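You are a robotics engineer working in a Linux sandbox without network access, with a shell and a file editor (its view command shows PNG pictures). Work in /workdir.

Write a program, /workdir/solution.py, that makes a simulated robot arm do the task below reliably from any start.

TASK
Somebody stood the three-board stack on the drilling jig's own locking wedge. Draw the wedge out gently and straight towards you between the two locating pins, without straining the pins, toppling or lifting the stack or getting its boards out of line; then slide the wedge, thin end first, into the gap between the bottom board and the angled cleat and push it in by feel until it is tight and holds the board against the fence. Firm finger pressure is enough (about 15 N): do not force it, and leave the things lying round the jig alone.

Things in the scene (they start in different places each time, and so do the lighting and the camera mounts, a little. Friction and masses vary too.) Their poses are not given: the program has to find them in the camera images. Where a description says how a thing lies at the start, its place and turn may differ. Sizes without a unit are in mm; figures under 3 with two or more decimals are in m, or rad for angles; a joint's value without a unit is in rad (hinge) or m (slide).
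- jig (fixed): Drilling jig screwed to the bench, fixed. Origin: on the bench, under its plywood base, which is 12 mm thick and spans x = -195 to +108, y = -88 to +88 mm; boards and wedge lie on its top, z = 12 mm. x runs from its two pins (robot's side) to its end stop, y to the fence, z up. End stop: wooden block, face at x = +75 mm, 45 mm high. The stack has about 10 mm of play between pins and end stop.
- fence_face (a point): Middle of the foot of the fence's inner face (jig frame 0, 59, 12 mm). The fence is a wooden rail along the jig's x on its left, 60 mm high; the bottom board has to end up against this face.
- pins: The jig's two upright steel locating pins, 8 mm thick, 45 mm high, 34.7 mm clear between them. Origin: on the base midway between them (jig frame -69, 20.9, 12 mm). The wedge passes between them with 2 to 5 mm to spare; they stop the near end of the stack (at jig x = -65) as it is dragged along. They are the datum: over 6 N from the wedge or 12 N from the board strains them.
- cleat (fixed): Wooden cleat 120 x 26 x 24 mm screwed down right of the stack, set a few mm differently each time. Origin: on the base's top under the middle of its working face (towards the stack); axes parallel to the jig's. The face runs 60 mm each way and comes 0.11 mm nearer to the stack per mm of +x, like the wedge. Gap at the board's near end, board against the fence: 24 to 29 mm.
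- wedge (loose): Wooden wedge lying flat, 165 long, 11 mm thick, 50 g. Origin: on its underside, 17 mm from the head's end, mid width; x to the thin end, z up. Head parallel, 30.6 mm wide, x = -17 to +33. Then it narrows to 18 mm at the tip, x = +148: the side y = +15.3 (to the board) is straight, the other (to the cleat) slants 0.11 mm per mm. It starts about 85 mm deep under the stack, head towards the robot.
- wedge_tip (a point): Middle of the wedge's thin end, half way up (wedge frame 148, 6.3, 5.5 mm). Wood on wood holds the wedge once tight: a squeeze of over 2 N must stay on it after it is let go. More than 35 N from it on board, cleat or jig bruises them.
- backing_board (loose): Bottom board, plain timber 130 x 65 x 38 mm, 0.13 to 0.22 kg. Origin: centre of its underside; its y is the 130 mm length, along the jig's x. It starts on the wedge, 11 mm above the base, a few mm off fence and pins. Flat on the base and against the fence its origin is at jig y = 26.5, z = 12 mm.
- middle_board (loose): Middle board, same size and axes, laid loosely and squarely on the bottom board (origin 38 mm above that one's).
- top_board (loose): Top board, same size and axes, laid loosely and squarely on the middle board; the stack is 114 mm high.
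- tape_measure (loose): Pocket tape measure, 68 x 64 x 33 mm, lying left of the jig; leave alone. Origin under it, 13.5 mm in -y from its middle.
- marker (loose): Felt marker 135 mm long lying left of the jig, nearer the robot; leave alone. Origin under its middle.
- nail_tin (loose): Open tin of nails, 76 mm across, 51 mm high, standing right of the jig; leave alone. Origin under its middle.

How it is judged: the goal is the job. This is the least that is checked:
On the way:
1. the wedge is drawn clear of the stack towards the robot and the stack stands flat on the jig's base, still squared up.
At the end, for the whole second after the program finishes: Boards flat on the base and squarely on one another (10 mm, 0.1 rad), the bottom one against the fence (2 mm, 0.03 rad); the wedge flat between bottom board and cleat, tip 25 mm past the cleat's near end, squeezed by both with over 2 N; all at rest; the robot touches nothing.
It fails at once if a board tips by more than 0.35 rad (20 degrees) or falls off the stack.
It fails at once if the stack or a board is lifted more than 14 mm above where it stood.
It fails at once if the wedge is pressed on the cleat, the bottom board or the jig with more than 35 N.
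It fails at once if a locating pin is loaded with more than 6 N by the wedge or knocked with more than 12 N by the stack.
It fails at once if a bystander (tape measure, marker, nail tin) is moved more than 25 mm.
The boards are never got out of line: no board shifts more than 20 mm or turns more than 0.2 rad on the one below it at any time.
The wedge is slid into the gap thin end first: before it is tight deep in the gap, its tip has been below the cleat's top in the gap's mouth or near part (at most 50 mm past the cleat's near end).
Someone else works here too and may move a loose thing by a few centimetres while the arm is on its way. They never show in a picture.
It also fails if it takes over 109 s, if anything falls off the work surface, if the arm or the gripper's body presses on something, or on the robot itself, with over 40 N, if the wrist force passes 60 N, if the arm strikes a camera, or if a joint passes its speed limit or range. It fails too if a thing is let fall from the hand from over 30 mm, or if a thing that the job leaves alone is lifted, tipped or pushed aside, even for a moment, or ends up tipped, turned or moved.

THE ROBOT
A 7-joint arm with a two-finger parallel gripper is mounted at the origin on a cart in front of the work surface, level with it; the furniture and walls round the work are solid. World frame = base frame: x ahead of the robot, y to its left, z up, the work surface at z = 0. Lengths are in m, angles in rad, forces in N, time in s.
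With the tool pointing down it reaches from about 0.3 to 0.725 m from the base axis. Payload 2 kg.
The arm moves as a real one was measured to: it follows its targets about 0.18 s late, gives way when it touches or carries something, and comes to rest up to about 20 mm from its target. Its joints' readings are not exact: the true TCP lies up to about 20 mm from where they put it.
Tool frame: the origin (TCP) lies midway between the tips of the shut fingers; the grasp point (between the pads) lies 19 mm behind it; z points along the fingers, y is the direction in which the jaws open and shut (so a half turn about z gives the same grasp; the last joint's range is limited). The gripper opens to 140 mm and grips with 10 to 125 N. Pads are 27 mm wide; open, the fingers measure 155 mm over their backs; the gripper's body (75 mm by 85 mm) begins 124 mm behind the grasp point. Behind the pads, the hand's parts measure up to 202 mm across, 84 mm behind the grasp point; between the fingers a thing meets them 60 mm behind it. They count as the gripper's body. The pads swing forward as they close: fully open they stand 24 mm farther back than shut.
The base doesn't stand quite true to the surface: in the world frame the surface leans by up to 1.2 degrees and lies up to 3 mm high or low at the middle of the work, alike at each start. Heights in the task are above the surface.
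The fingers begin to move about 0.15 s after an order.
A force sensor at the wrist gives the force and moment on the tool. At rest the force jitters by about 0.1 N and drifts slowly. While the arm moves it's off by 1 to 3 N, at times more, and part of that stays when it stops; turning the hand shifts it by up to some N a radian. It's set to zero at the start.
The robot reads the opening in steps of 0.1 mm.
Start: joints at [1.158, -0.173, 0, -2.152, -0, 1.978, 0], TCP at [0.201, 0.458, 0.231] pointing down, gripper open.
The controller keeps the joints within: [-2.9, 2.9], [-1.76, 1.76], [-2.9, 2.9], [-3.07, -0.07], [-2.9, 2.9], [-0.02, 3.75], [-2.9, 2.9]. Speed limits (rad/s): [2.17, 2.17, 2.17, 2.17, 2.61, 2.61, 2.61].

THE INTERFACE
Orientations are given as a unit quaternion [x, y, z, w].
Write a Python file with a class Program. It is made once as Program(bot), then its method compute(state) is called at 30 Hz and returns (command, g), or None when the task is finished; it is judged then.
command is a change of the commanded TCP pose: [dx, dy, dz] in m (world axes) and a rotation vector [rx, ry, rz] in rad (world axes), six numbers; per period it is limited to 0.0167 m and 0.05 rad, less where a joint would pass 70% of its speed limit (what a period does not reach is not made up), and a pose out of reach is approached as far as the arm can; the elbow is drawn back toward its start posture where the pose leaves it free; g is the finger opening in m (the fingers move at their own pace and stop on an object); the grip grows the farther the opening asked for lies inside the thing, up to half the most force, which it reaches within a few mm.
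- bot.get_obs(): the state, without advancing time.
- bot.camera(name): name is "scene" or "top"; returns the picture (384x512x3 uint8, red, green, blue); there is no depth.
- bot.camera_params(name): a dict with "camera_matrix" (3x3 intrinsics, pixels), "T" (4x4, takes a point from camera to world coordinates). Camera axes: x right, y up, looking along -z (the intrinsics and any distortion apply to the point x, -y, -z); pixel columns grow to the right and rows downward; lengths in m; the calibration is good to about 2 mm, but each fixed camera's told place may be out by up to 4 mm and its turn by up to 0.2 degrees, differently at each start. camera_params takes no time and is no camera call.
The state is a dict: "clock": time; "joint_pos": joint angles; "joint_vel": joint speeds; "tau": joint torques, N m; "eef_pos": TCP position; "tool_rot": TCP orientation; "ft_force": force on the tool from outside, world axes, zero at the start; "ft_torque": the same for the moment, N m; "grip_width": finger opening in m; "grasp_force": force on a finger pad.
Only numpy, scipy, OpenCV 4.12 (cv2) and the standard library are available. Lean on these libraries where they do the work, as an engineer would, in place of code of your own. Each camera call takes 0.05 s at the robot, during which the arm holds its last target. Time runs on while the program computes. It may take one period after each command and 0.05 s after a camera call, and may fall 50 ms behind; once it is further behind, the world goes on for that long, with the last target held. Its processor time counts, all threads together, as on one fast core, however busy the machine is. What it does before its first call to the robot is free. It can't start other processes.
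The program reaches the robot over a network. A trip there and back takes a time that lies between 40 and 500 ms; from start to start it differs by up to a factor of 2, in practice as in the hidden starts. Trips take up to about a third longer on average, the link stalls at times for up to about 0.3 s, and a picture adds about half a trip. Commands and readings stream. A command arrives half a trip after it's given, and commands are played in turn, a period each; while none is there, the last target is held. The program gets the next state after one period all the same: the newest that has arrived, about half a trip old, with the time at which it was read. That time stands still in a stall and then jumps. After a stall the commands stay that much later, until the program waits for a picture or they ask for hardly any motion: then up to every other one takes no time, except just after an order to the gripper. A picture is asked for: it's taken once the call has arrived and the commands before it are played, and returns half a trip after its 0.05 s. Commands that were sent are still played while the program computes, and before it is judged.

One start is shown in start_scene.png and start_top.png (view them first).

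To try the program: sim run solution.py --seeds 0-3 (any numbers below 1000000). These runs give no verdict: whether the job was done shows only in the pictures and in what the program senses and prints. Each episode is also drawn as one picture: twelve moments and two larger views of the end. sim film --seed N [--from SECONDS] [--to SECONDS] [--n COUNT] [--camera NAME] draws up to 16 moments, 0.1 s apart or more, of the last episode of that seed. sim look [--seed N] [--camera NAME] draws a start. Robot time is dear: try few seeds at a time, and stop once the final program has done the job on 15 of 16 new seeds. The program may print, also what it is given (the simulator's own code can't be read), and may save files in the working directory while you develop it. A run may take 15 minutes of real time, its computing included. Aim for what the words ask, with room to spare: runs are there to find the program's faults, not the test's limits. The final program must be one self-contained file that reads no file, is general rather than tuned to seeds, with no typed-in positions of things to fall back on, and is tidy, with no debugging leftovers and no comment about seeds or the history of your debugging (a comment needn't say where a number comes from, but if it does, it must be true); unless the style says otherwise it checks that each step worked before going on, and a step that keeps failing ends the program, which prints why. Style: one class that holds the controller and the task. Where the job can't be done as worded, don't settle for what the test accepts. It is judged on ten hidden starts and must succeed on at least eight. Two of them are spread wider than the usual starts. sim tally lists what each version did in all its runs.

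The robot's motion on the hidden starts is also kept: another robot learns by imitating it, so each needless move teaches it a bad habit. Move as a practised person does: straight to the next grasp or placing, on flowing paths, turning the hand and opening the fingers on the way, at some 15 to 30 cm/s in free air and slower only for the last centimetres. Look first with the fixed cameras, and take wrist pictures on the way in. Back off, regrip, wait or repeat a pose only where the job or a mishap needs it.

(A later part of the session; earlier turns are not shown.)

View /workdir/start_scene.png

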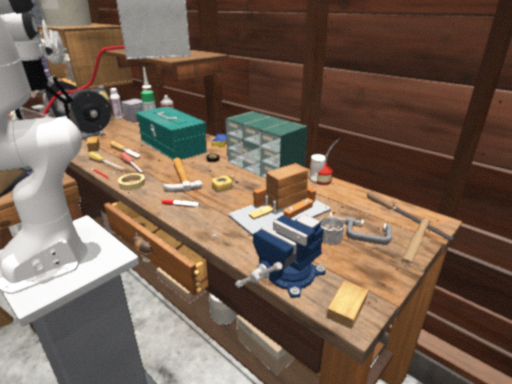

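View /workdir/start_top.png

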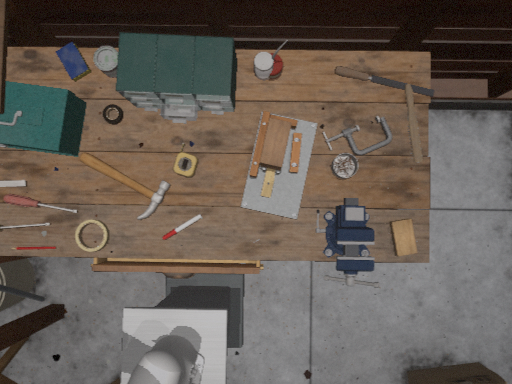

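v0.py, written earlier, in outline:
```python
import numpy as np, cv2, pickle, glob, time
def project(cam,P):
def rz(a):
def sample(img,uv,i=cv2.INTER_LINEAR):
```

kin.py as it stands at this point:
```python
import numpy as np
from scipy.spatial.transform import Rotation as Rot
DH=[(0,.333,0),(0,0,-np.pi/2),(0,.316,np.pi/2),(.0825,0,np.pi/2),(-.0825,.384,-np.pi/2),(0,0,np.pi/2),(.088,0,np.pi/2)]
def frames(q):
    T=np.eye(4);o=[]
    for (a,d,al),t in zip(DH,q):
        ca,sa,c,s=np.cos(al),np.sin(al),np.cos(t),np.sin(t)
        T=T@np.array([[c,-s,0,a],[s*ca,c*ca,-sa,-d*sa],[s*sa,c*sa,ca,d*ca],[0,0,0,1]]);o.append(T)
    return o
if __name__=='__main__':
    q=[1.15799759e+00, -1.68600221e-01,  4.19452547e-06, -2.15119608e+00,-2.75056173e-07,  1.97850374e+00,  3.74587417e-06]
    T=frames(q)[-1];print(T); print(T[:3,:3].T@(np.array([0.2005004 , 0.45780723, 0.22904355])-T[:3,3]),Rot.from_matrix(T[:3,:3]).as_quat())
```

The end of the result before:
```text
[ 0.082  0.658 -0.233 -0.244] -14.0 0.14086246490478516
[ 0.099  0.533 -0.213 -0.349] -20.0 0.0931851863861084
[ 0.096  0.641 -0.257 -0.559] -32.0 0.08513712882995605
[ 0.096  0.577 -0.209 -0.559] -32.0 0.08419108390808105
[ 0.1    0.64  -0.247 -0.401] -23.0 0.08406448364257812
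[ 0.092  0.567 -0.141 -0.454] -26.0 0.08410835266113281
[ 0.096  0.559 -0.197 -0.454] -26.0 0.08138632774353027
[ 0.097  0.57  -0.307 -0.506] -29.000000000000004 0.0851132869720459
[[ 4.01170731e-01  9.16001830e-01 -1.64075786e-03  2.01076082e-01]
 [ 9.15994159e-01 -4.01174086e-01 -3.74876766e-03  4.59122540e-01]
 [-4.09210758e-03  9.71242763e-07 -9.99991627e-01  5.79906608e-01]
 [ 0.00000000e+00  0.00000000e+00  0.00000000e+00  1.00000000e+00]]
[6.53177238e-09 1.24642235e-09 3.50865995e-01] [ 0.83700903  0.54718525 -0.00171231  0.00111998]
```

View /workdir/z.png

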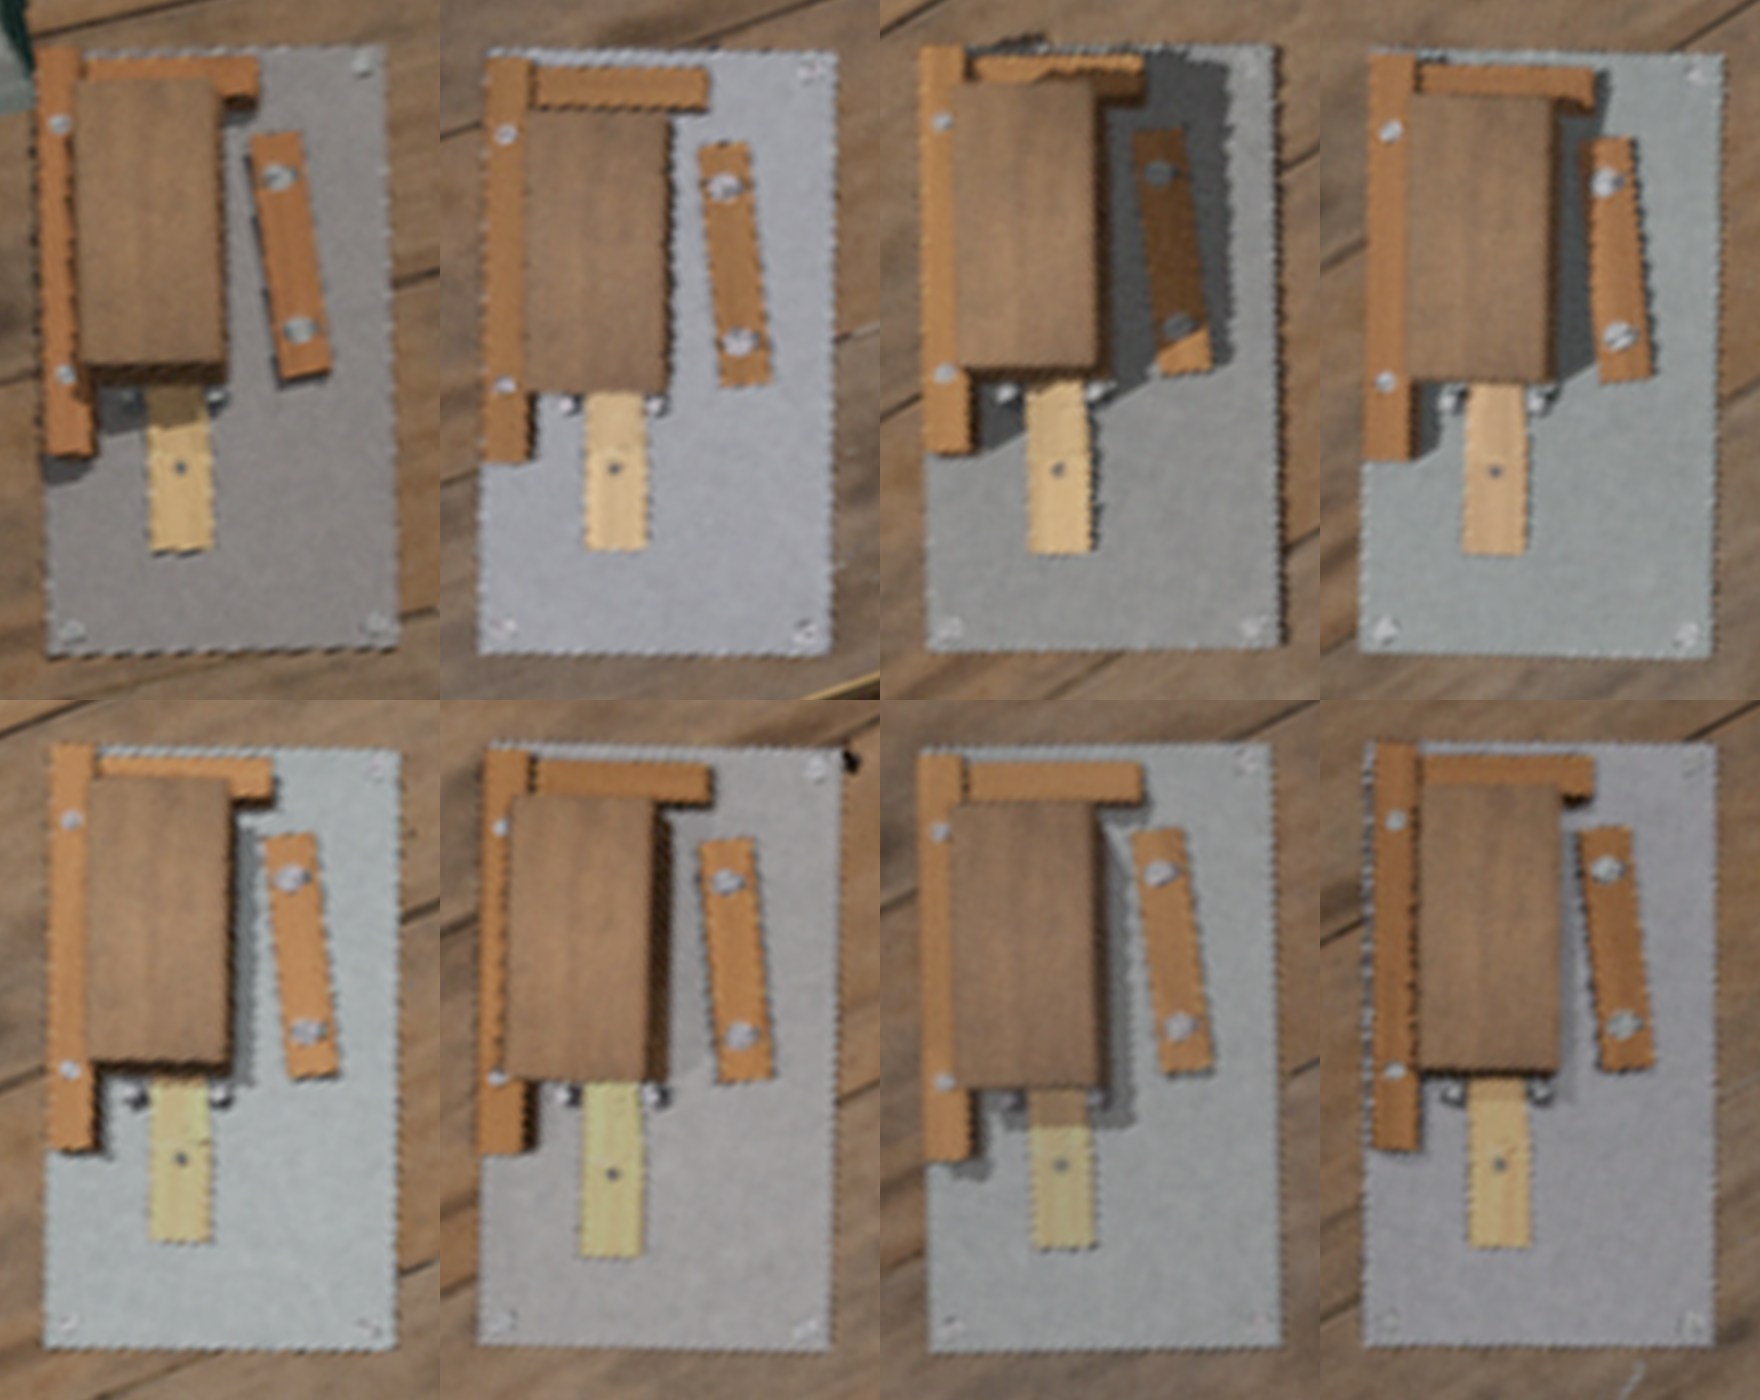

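```bash
cd /workdir; cat > exp1.py <<'E'
import numpy as np, pickle, os, cv2
from scipy.spatial.transform import Rotation as Rot
E
sed -n '2,/^if __name__/p' v0.py | head -n -1 >> exp1.py
cat >> exp1.py <<'E'
class Program:
    def __init__(s,bot):
        s.bot=bot; s.log=[]; s.pics=[]; s.g=.14; s.tag=''
        s.st=bot.get_obs(); s.p=s.st['eef_pos'].copy(); s.R=Rot.from_quat(s.st['tool_rot'])
        s.gen=s.run()
    def snap(s):
        d={'tag':s.tag}
        for c in ('top','scene'): d[c]=s.bot.camera(c); d[c+'_p']=s.bot.camera_params(c)
        d['obs']=s.bot.get_obs(); s.pics.append(d); return d
    def go(s,p,R,T,lin=False,stop=None):
        p0,R0=s.p.copy(),s.R; rv=(R*R0.inv()).as_rotvec(); n=int(T*30)
        for i in range(1,n+1):
            u=i/n
            if not lin:u=u**3*(10-15*u+6*u*u)
            yield p0+u*(p-p0),Rot.from_rotvec(u*rv)*R0
            if stop and stop(): return
    def wait(s,T):
        for i in range(int(T*30)): yield s.p,s.R
    def run(s):
        d=s.snap(); _,x,y,a=coarse(d['top'],d['top_p']); s.jig=(x,y,a)
        J=lambda *p: rz(a)@np.array(p)+[x,y,0]
        O=lambda t: Rot.from_euler('z',a)*Rot.from_euler('y',-np.radians(t))*Rot.from_euler('x',np.pi)
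        s.g=.07; s.tag='move'
        yield from s.go(J(-.16,.02,.2),O(0),3)
        yield from s.go(J(-.15,.02,.06),O(0),1.5)
        yield from s.wait(1); s.tag='t0'; s.snap()
        yield from s.go(J(-.15,.02,.06),O(20),1.5)
        yield from s.wait(1); s.tag='t20'; s.snap()
        s.tag='ramps'
        for v in ([-.03,0,0],[.03,0,0],[0,-.03,0],[0,.03,0]):
            yield from s.go(s.p+rz(a)@v,s.R,2,True); yield from s.wait(.5)
        s.tag='t20b';s.g=.03
        yield from s.go(J(-.16,-.04,.05),O(20),1);yield from s.wait(.7); s.snap()
        s.tag='touch'; f0=s.st['ft_force'].copy()
        yield from s.go(s.p+[0,0,-.08],s.R,5,True,lambda: s.st['ft_force'][2]-f0[2]>8)
        yield from s.wait(.7); s.snap()
        s.tag='up'
        yield from s.go(s.p+[0,0,.04],s.R,2.5,True);yield from s.wait(.5)
    def compute(s,st):
        s.st=st; s.log.append(dict(st,cp=s.p.copy(),cR=s.R.as_quat(),tag=s.tag,g=s.g))
        try: p,R=next(s.gen)
        except StopIteration:
            pickle.dump(dict(log=s.log,pics=s.pics,jig=s.jig),open('/workdir/data/e1_%d.pkl'%(s.jig[0]*1000),'wb'));return None
        c=np.r_[p-s.p,(R*s.R.inv()).as_rotvec()]; s.p,s.R=p.copy(),R
        return c,s.g
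E
sim run exp1.py --seeds 0-1; ls data
cat > plot.py <<'E'
import cv2,numpy as np
COL=[(0,0,220),(0,150,0),(220,0,0),(0,160,200),(200,0,200),(150,150,0),(0,0,0)]
def plot(t,panels,fn='z.png',W=1700,H=230,tags=None):
    out=[]
    for name,Y in panels:
        Y=np.asarray(Y,float).reshape(len(t),-1); im=np.full((H,W,3),255,np.uint8)
        lo,hi=np.nanmin(Y),np.nanmax(Y); hi+=1e-6
        X=lambda v:(60+(v-t[0])/(t[-1]-t[0])*(W-70)); V=lambda v:(H-20-(v-lo)/(hi-lo)*(H-35))
        stp=10**np.floor(np.log10((hi-lo)/2)); stp*= 1 if (hi-lo)/stp<9 else 2 
        for v in np.arange(np.ceil(lo/stp)*stp,hi,stp):
            cv2.line(im,(60,int(V(v))),(W,int(V(v))),(225,225,225));cv2.putText(im,'%.4g'%round(v,6),(2,int(V(v))+4),0,.4,(0,0,0))
        for v in np.arange(np.ceil(t[0]),t[-1]):
            cv2.line(im,(int(X(v)),0),(int(X(v)),H-18),(225,225,225));cv2.putText(im,'%d'%v,(int(X(v))-5,H-4),0,.4,(0,0,0))
        if tags is not None:
            for i in range(1,len(t)):
                if tags[i]!=tags[i-1]:
                    cv2.line(im,(int(X(t[i])),0),(int(X(t[i])),H-18),(120,120,120))
                    if not out: cv2.putText(im,tags[i],(int(X(t[i]))+2,30),0,.4,(0,0,0))
        for k in range(Y.shape[1]):
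            cv2.polylines(im,[(np.c_[X(t),V(Y[:,k])]*16).astype('i4')],False,COL[k%7],1,cv2.LINE_AA,4)
        cv2.putText(im,name,(70,14),0,.5,(0,0,0)); out.append(im)
    cv2.imwrite(fn,cv2.vconcat(out))
E
cat > a1.py <<'E'
import pickle,glob,numpy as np,cv2
from plot import plot
from v0 import *
from scipy.spatial.transform import Rotation as Rot
rows=[]
for k,f in enumerate(sorted(glob.glob('data/e1_*'))):
    d=pickle.load(open(f,'rb'));L=d['log'];A=lambda k:np.array([l[k] for l in L]);x,y,a=d['jig'];R=rz(a)
    t=A('clock');m=t>4.5
    e=(A('eef_pos')-A('cp'))@R*1e3; er=np.degrees((Rot.from_quat(A('tool_rot'))*Rot.from_quat(A('cR')).inv()).as_rotvec()@R)
    pj=(A('eef_pos')-[x,y,0])@R*1e3; cj=(A('cp')-[x,y,0])@R*1e3
    plot(t[m],[('pos',np.c_[pj,cj][m]+[150,0,0,150,0,0]),('err',e[m]),('rot err',er[m]),('F',(A('ft_force')@R)[m]),('M',(A('ft_torque')@R)[m]),('q',A('joint_pos')[m]-A('joint_pos')[-1])],'z%d.png'%k,tags=A('tag')[m])
    print(A('joint_pos')[-1])
    for c in ('top','scene'):
        r=[]
        for p in d['pics'][1:]:
            u=project(p[c+'_p'],p['obs']['eef_pos']);u0=u.astype(int)-[45,50]
            im=cv2.resize(p[c][u0[1]:u0[1]+80,u0[0]:u0[0]+90,::-1],None,fx=5,fy=5,interpolation=cv2.INTER_CUBIC)
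            cv2.circle(im,tuple(((u-u0+.5)*5).astype(int)),3,(0,0,255),-1);r.append(im)
        rows.append(cv2.hconcat(r))
cv2.imwrite('z.png',cv2.vconcat(rows))
E
python a1.py
```

View /workdir/z.png

View /workdir/z0.png

```text
seed 0: ran (31.83 s, 0.09 s of it while the program computed)
  peaks (forces smoothed over 0.04 s; joint_speed as a share of its limit): {'wrist_N': 20.3, 'joint_speed': 0.33}
seed 1: ran (30.03 s, 0.05 s of it while the program computed)
  peaks (forces smoothed over 0.04 s; joint_speed as a share of its limit): {'wrist_N': 14.31, 'joint_speed': 0.32}
seed 0 drawn, picture: /workdir/pics/film_10_0.png
seed 1 drawn, picture: /workdir/pics/film_10_1.png
2 run
e1_576.pkl
e1_658.pkl
p0_944.pkl
p1_951.pkl
p2_950.pkl
p3_945.pkl
p4_978.pkl
p5_981.pkl
p6_984.pkl
p7_987.pkl
[-0.47070993 -0.17582487  0.0688955  -2.89458448 -0.43882725  3.06313241
  0.59727429]
[-0.50550379  0.04985483  0.08284957 -2.6091211   0.3816613   3.00478065
 -0.5561753 ]
```

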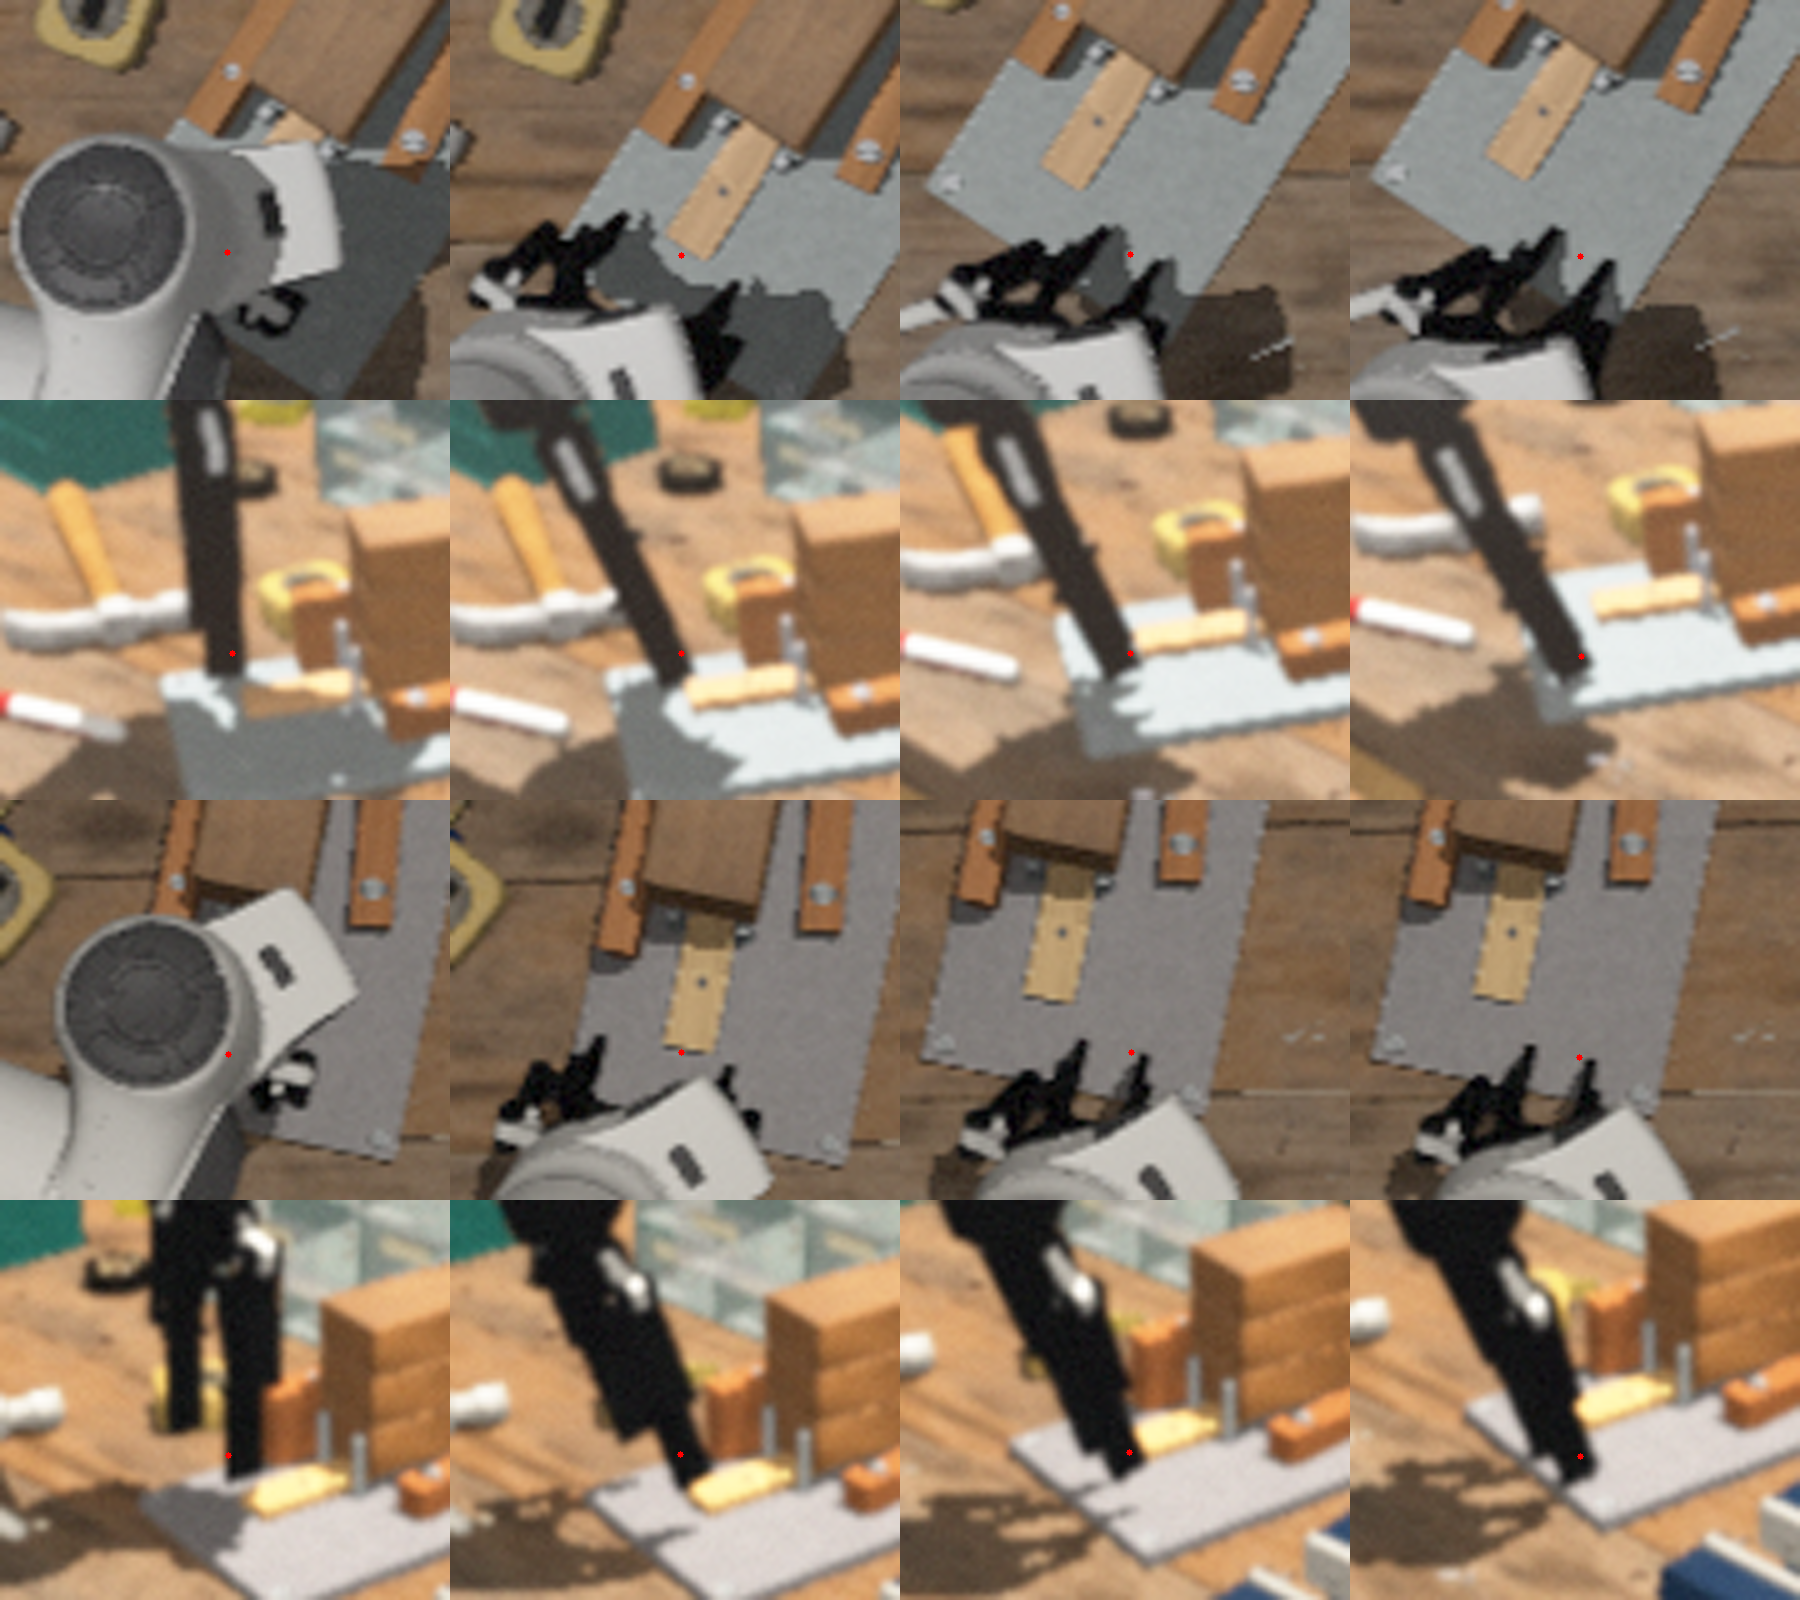

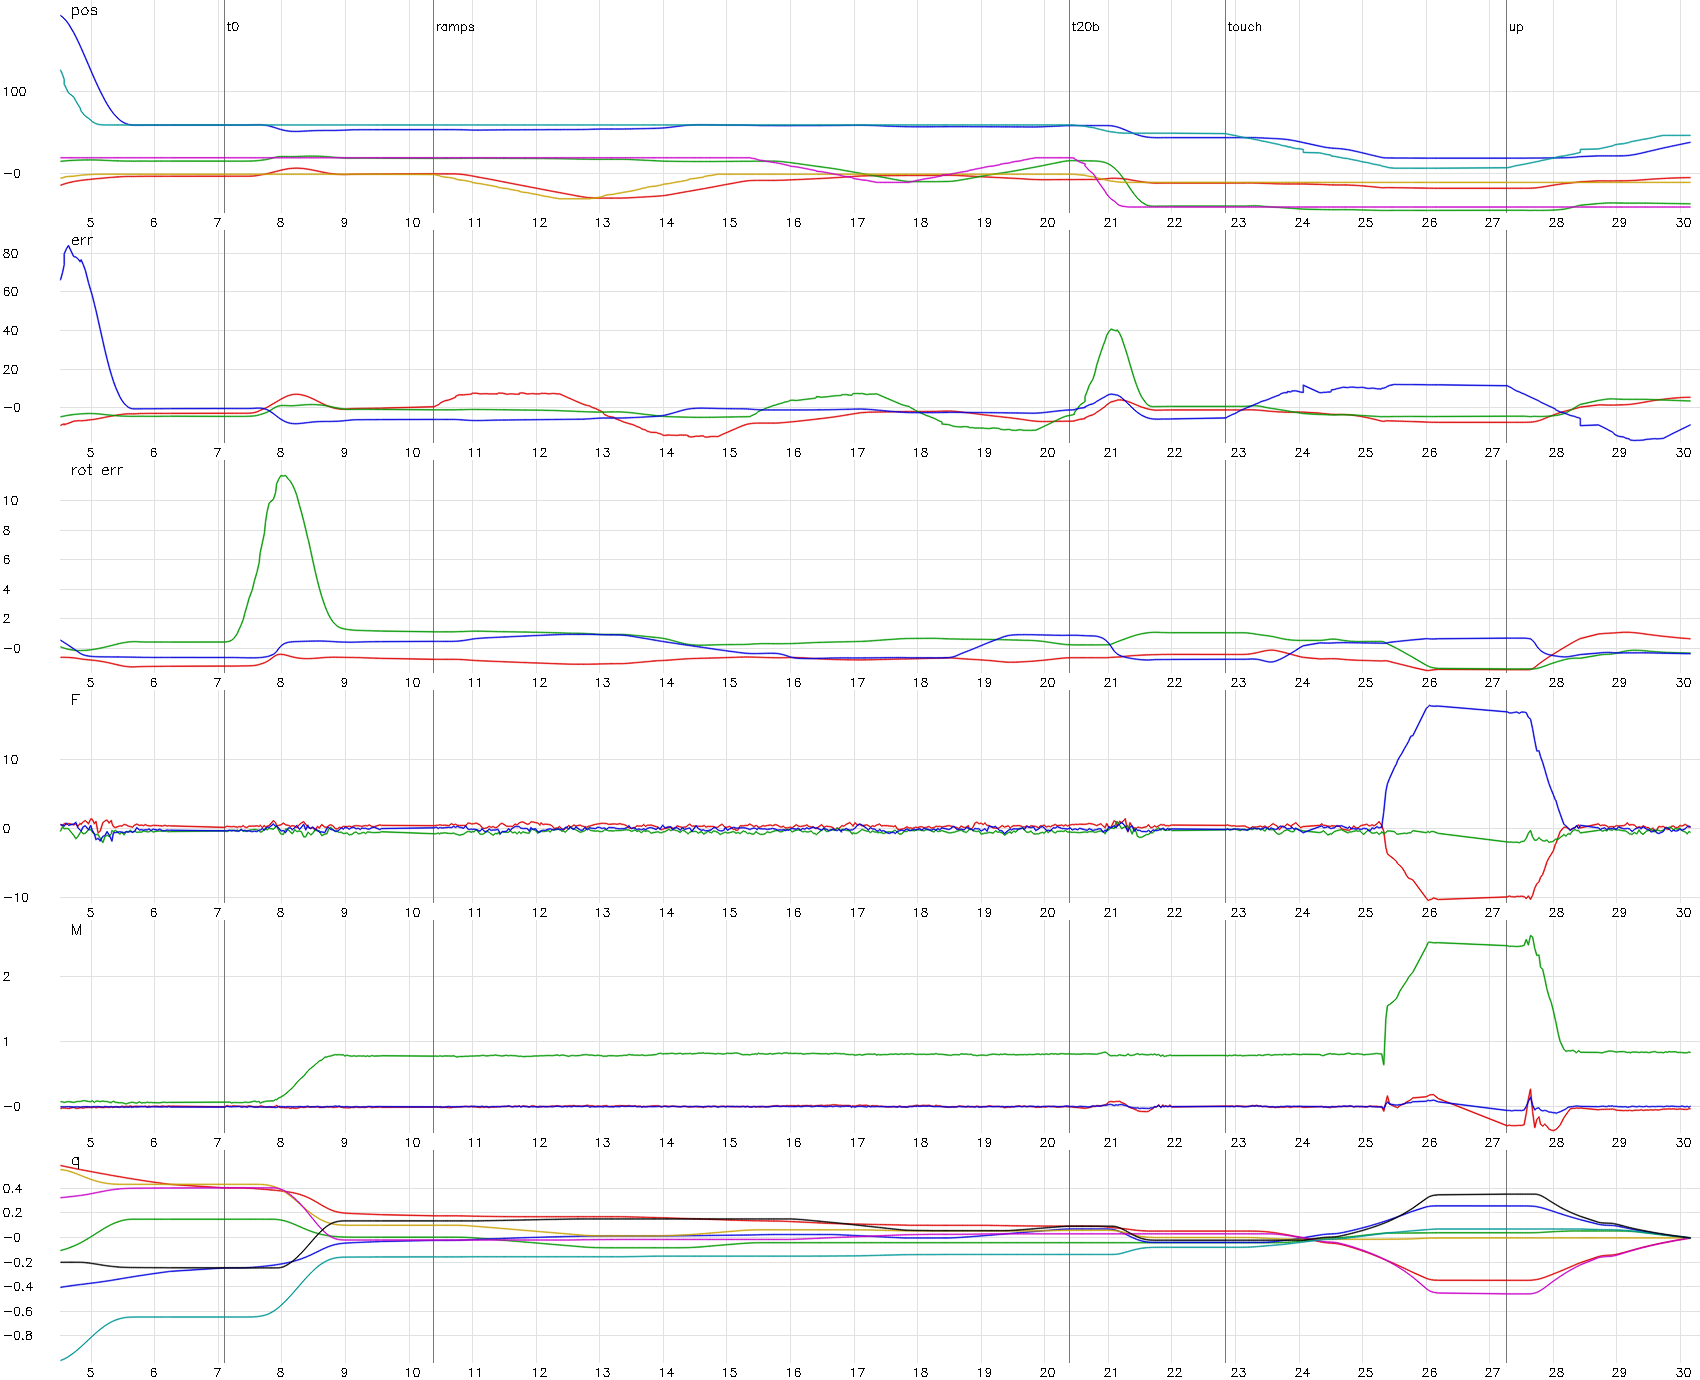

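```bash
cd /workdir; cat >> kin.py <<'E'
def fk(q):
    F=frames(q);T=F[-1];p=T[:3,3]+T[:3,2]*.350866
    J=np.array([np.r_[np.cross(f[:3,2],p-f[:3,3]),f[:3,2]] for f in F]).T
    return p,T[:3,:3],J
Q0=np.array([1.158,-0.173,0,-2.152,0,1.978,0])
def ik(p,R,q,n=3):
    for i in range(n):
        p1,R1,J=fk(q);e=np.r_[p-p1,Rot.from_matrix(R@R1.T).as_rotvec()]
        q=q+J.T@np.linalg.solve(J@J.T+1e-6*np.eye(6),e*min(1,.2/(np.linalg.norm(e)+1e-9)))
    return q
E
cat > a2.py <<'E'
import pickle,glob
from kin import *
from plot import plot
for tilt in (0,6,9,12,15):
  for r in (.28,.31,.34,.42,.52):
    R=(Rot.from_euler('y',-np.radians(tilt))*Rot.from_euler('x',np.pi)).as_matrix()
    q=ik(np.array([r,0,.015]),R,np.array([0,.1,0,-2.6,0,2.7,0]),30);print(tilt,r,q[[1,3,5]].round(2),end=' | ')
  print()
for k,f in enumerate(sorted(glob.glob('data/e1_*'))):
    d=pickle.load(open(f,'rb'));L=d['log'];A=lambda k:np.array([l[k] for l in L])
    t=A('clock');q=A('joint_pos');cp=A('cp');cR=Rot.from_quat(A('cR')).as_matrix()
    p0,R0,_=fk(Q0);dp=p0-cp[0];dR=R0@cR[0].T;print(dp)
    lag=5
    qc=np.array([ik(cp[max(i-lag,0)]+dp,dR@cR[max(i-lag,0)],q[i]) for i in range(len(q))])
    m=t>5
    plot(t[m],[('q%d err(mrad) / vel (10 mrad/s)'%(j+1),np.clip(np.c_[(qc-q)[m,j]*1e3,A('joint_vel')[m,j]*100],-30,30)) for j in range(7)],'z%d.png'%k,H=190,tags=A('tag')[m])
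E
python a2.py
```

View /workdir/z1.png

```text
0 0.28 [-0.5  -3.09  2.59] | 0 0.31 [-0.38 -3.    2.62] | 0 0.34 [-0.28 -2.91  2.63] | 0 0.42 [-0.06 -2.66  2.6 ] | 0 0.52 [ 0.19 -2.33  2.51] | 
6 0.28 [-0.62 -3.21  2.69] | 6 0.31 [-0.48 -3.12  2.74] | 6 0.34 [-0.36 -3.02  2.77] | 6 0.42 [-0.12 -2.78  2.76] | 6 0.52 [ 0.13 -2.45  2.69] | 
9 0.28 [-0.68 -3.27  2.74] | 9 0.31 [-0.52 -3.17  2.81] | 9 0.34 [-0.39 -3.08  2.84] | 9 0.42 [-0.14 -2.83  2.85] | 9 0.52 [ 0.1  -2.51  2.77] | 
12 0.28 [-0.74 -3.32  2.79] | 12 0.31 [-0.55 -3.23  2.88] | 12 0.34 [-0.42 -3.13  2.92] | 12 0.42 [-0.16 -2.89  2.94] | 12 0.52 [ 0.08 -2.57  2.87] | 
15 0.28 [-0.81 -3.38  2.84] | 15 0.31 [-0.59 -3.28  2.96] | 15 0.34 [-0.44 -3.19  3.01] | 15 0.42 [-0.17 -2.94  3.03] | 15 0.52 [ 0.07 -2.63  2.96] | 
[-2.65725326e-05 -6.24394150e-05  1.77534518e-03]
[-2.71778070e-05 -6.33025195e-05  1.77712111e-03]
```

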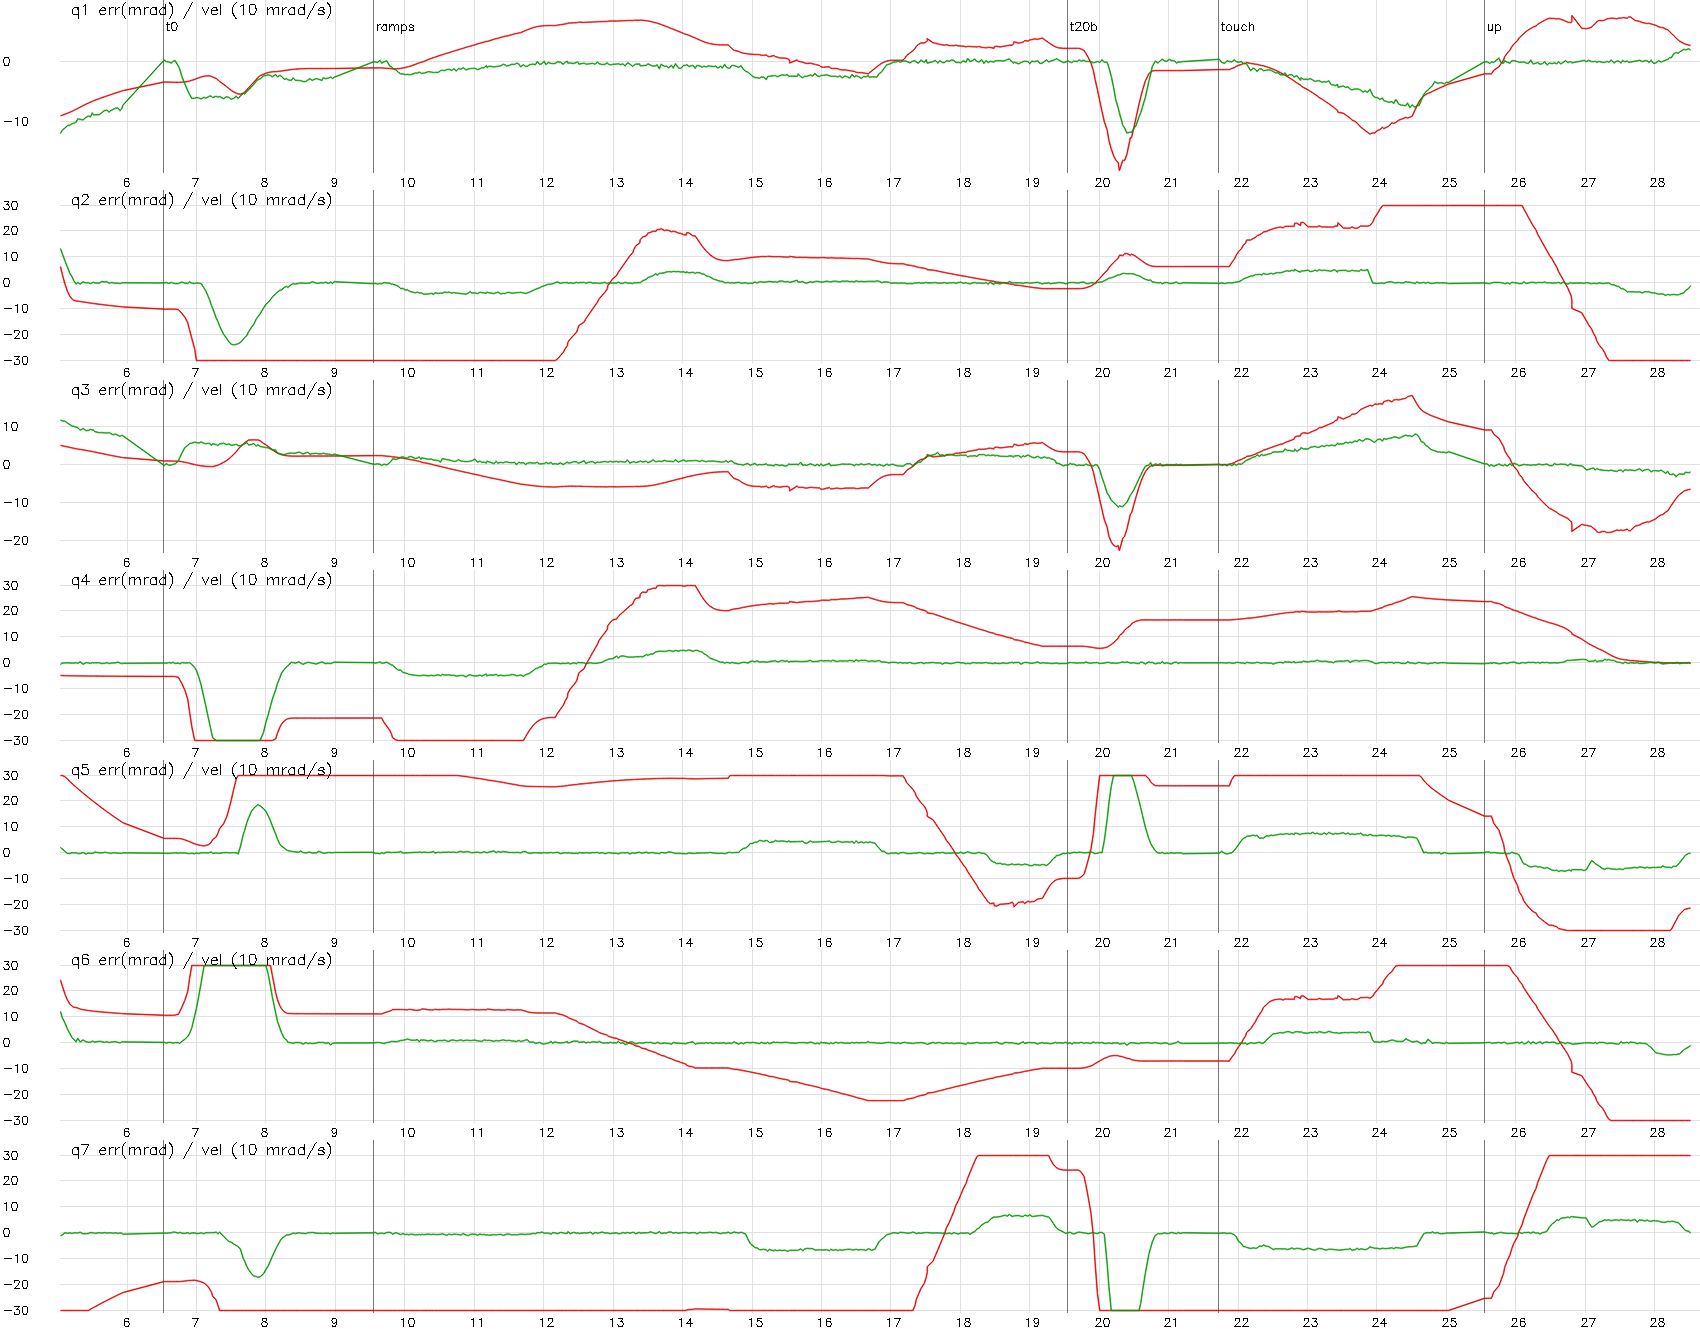

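```bash
cd /workdir; cat > a3.py <<'E'
import pickle,glob
from kin import *
from plot import plot
def grav_reg(q):
    F=frames(q);Y=np.zeros((7,28));g=np.array([0,0,9.81])
    for k,f in enumerate(F):
        for j in range(k+1):
            z=F[j][:3,2];Y[j,4*k]=z@np.cross(f[:3,3]-F[j][:3,3],g)
            for a in range(3):Y[j,4*k+1+a]=z@np.cross(f[:3,a],g)
    return Y
for k,f in enumerate(sorted(glob.glob('data/e1_*'))):
    d=pickle.load(open(f,'rb'));L=d['log'];A=lambda k:np.array([l[k] for l in L])
    t=A('clock');q=A('joint_pos');tau=A('tau');v=A('joint_vel')
    Y=np.array([grav_reg(x) for x in q]);m=np.linalg.norm(A('ft_force'),axis=1)<2
    w=np.linalg.lstsq(Y[m].reshape(-1,28),tau[m].ravel(),rcond=1e-4)[0];r=tau-Y@w
    plot(t,[('tau%d res / vel'%(j+1),np.clip(np.c_[r[:,j],np.tanh(v[:,j]*30)*.5],-3,3)) for j in range(7)],'z%d.png'%k,H=190,tags=A('tag'))
    print(np.round(np.diff(t)[150:260]*120).astype(int))
E
python a3.py
```

View /workdir/z1.png

```text
[  4   4   3   4   3   0   4   4   8   4   6   4   4   4   2 103   4   5
   4   4   3   4   3   4   4   3   4   4   6   4   5   4   2   4   4   2
   3   4   8   4   2   4   4   5   4   5   4   4   4   4   5   4   4   4
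   4   1   4   4   5   4   4   4   6   4   3   4   4   5   4   3   4   4
   3   4   4   5   4   4   4   4   3   4   3   0   3   4   5   4  11   3
  99   4   4   3   1   4   4   8   5   4   4   0   3   4   8   4   4   4
   3   1]
[ 3  2  2  8  4  5  4  4  3  4  4  4  4  3  2 71  4  4  5  2  4  6  2  4
  5  5  3  4  5  3  4  4  5  3  4  3  3  2  6  3  3  7  5  4  4  4  5  3
  4  5  2  4  3  5  4  4  3  4  6  4  4  4  3  6  3  4  3  5  4  2  6  3
  4  6  3  4  5  4  3  0  4  7  4  6  2  4  5  4  3  3 68  3  4  4  3  4
  5  5  3  2  6  4  4  4  4  4  2  4  7  4]
```

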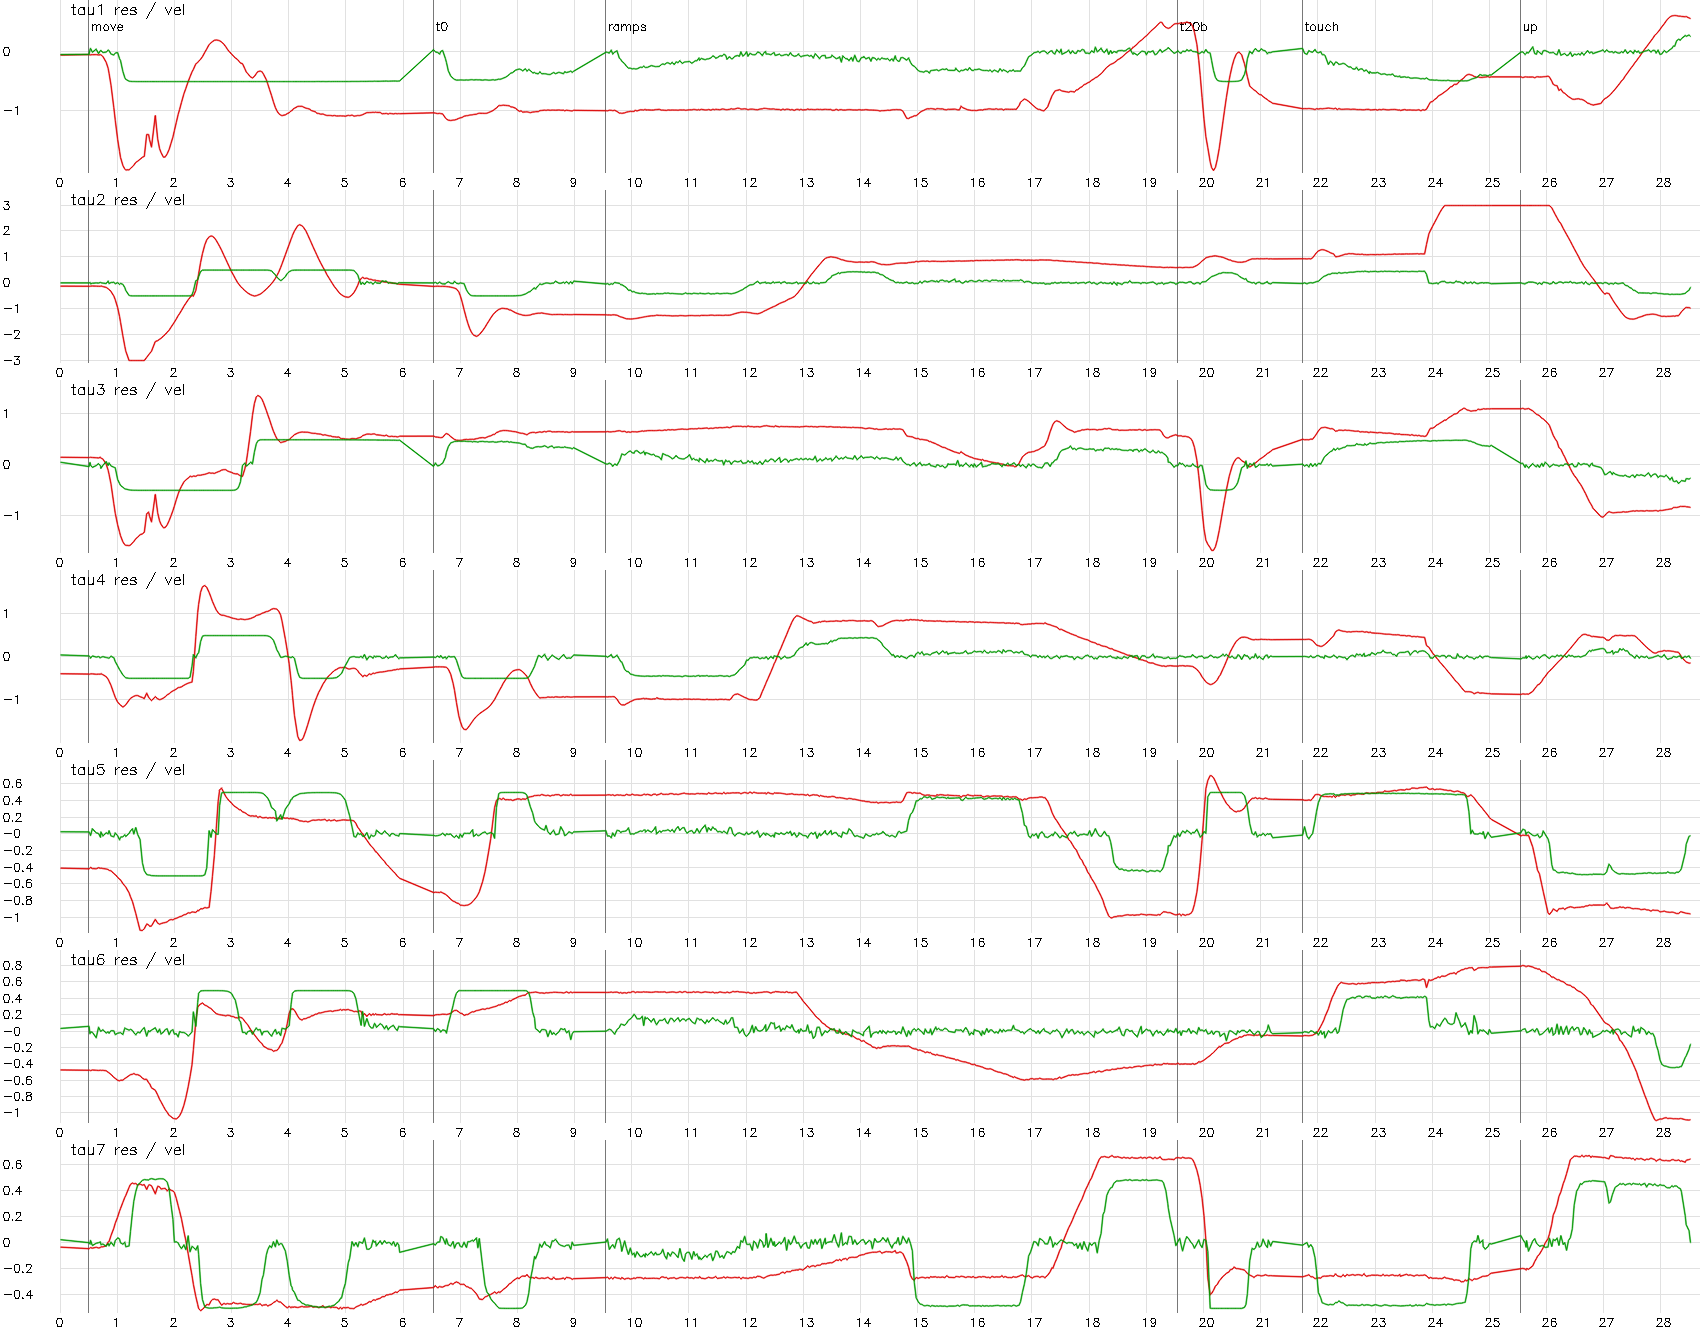

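```bash
cd /workdir; cat > a4.py <<'E'
import pickle,glob
from kin import *
from plot import plot
from scipy.optimize import least_squares
exec(open('a3.py').read().split('for k,f in enumerate(sorted')[0])
D=[]
for k,f in enumerate(sorted(glob.glob('data/e1_*'))):
    d=pickle.load(open(f,'rb'));L=d['log'];A=lambda k:np.array([l[k] for l in L])
    t=A('clock');q=A('joint_pos');tau=A('tau');v=A('joint_vel');cp=A('cp');cR=Rot.from_quat(A('cR')).as_matrix()
    p0,R0,_=fk(Q0);dp=p0-cp[0];dR=R0@cR[0].T
    lag=[7,5][k]
    for i in range(30,len(q),2):
        if np.linalg.norm(cp[i]-cp[i-12])>.009 or Rot.from_matrix(cR[i]@cR[i-12].T).magnitude()>.002: continue
        qc=ik(cp[i-lag]+dp,dR@cR[i-lag],q[i]);p,R,J=fk(q[i]);n=np.linalg.svd(fk(qc)[2])[2][-1]
        D.append((qc-q[i],n,J,R[:,2],v[i],tau[i],grav_reg(q[i]),k))
e,n,J,z,v,tau,Y,kk=[np.array(x) for x in zip(*D)];print(len(e))
def res(x,full=False):
    Jf=J.copy();Jf[:,:3]+=np.cross(J[:,3:].transpose(0,2,1),(-x[9]*z)[:,None]).transpose(0,2,1)
    K=np.diag(x[:7])+np.einsum('nai,a,naj->nij',Jf,np.repeat(x[7:9],3),Jf)
    Dm=np.diag([4,6,5,5,3,2,1.])*x[10]+np.einsum('nai,a,naj->nij',Jf,np.repeat(x[11:13],3),Jf)
    r=tau-np.einsum('nij,nj->ni',K,e)+np.einsum('nij,nj->ni',Dm,v)
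    u=np.einsum('nij,nj->ni',K,n);u/=np.linalg.norm(u,axis=1)[:,None]
    P=np.eye(7)-u[:,:,None]*u[:,None]
    YY=(P@Y).reshape(-1,28);rr=np.einsum('nij,nj->ni',P,r).ravel()
    w=np.linalg.lstsq(YY,rr,rcond=1e-4)[0]
    if full:return w
    return rr-YY@w
x0=np.array([40,30,50,25,35,25,10,750,15,.244,1,37,2.]);print(res(x0).reshape(-1,7).std(0))
s=least_squares(res,x0,x_scale=x0,loss='soft_l1',f_scale=.05);print(s.x.round(3),res(s.x).reshape(-1,7).std(0))
np.save('gw.npy',res(s.x,True))
E
python a4.py
```

```text
573
[0.66003516 1.00404325 0.50990335 0.81916565 0.80295894 0.1632036
 0.19521223]
[2.58260e+01 2.77760e+01 2.85370e+01 2.56480e+01 1.94030e+01 2.27220e+01
 6.41800e+00 3.64162e+02 1.52150e+01 2.54000e-01 1.19900e+00 5.56370e+01
 3.53000e-01] [0.17919283 0.29416603 0.15097698 0.15171847 0.34279705 0.05902301
 0.14595829]
```

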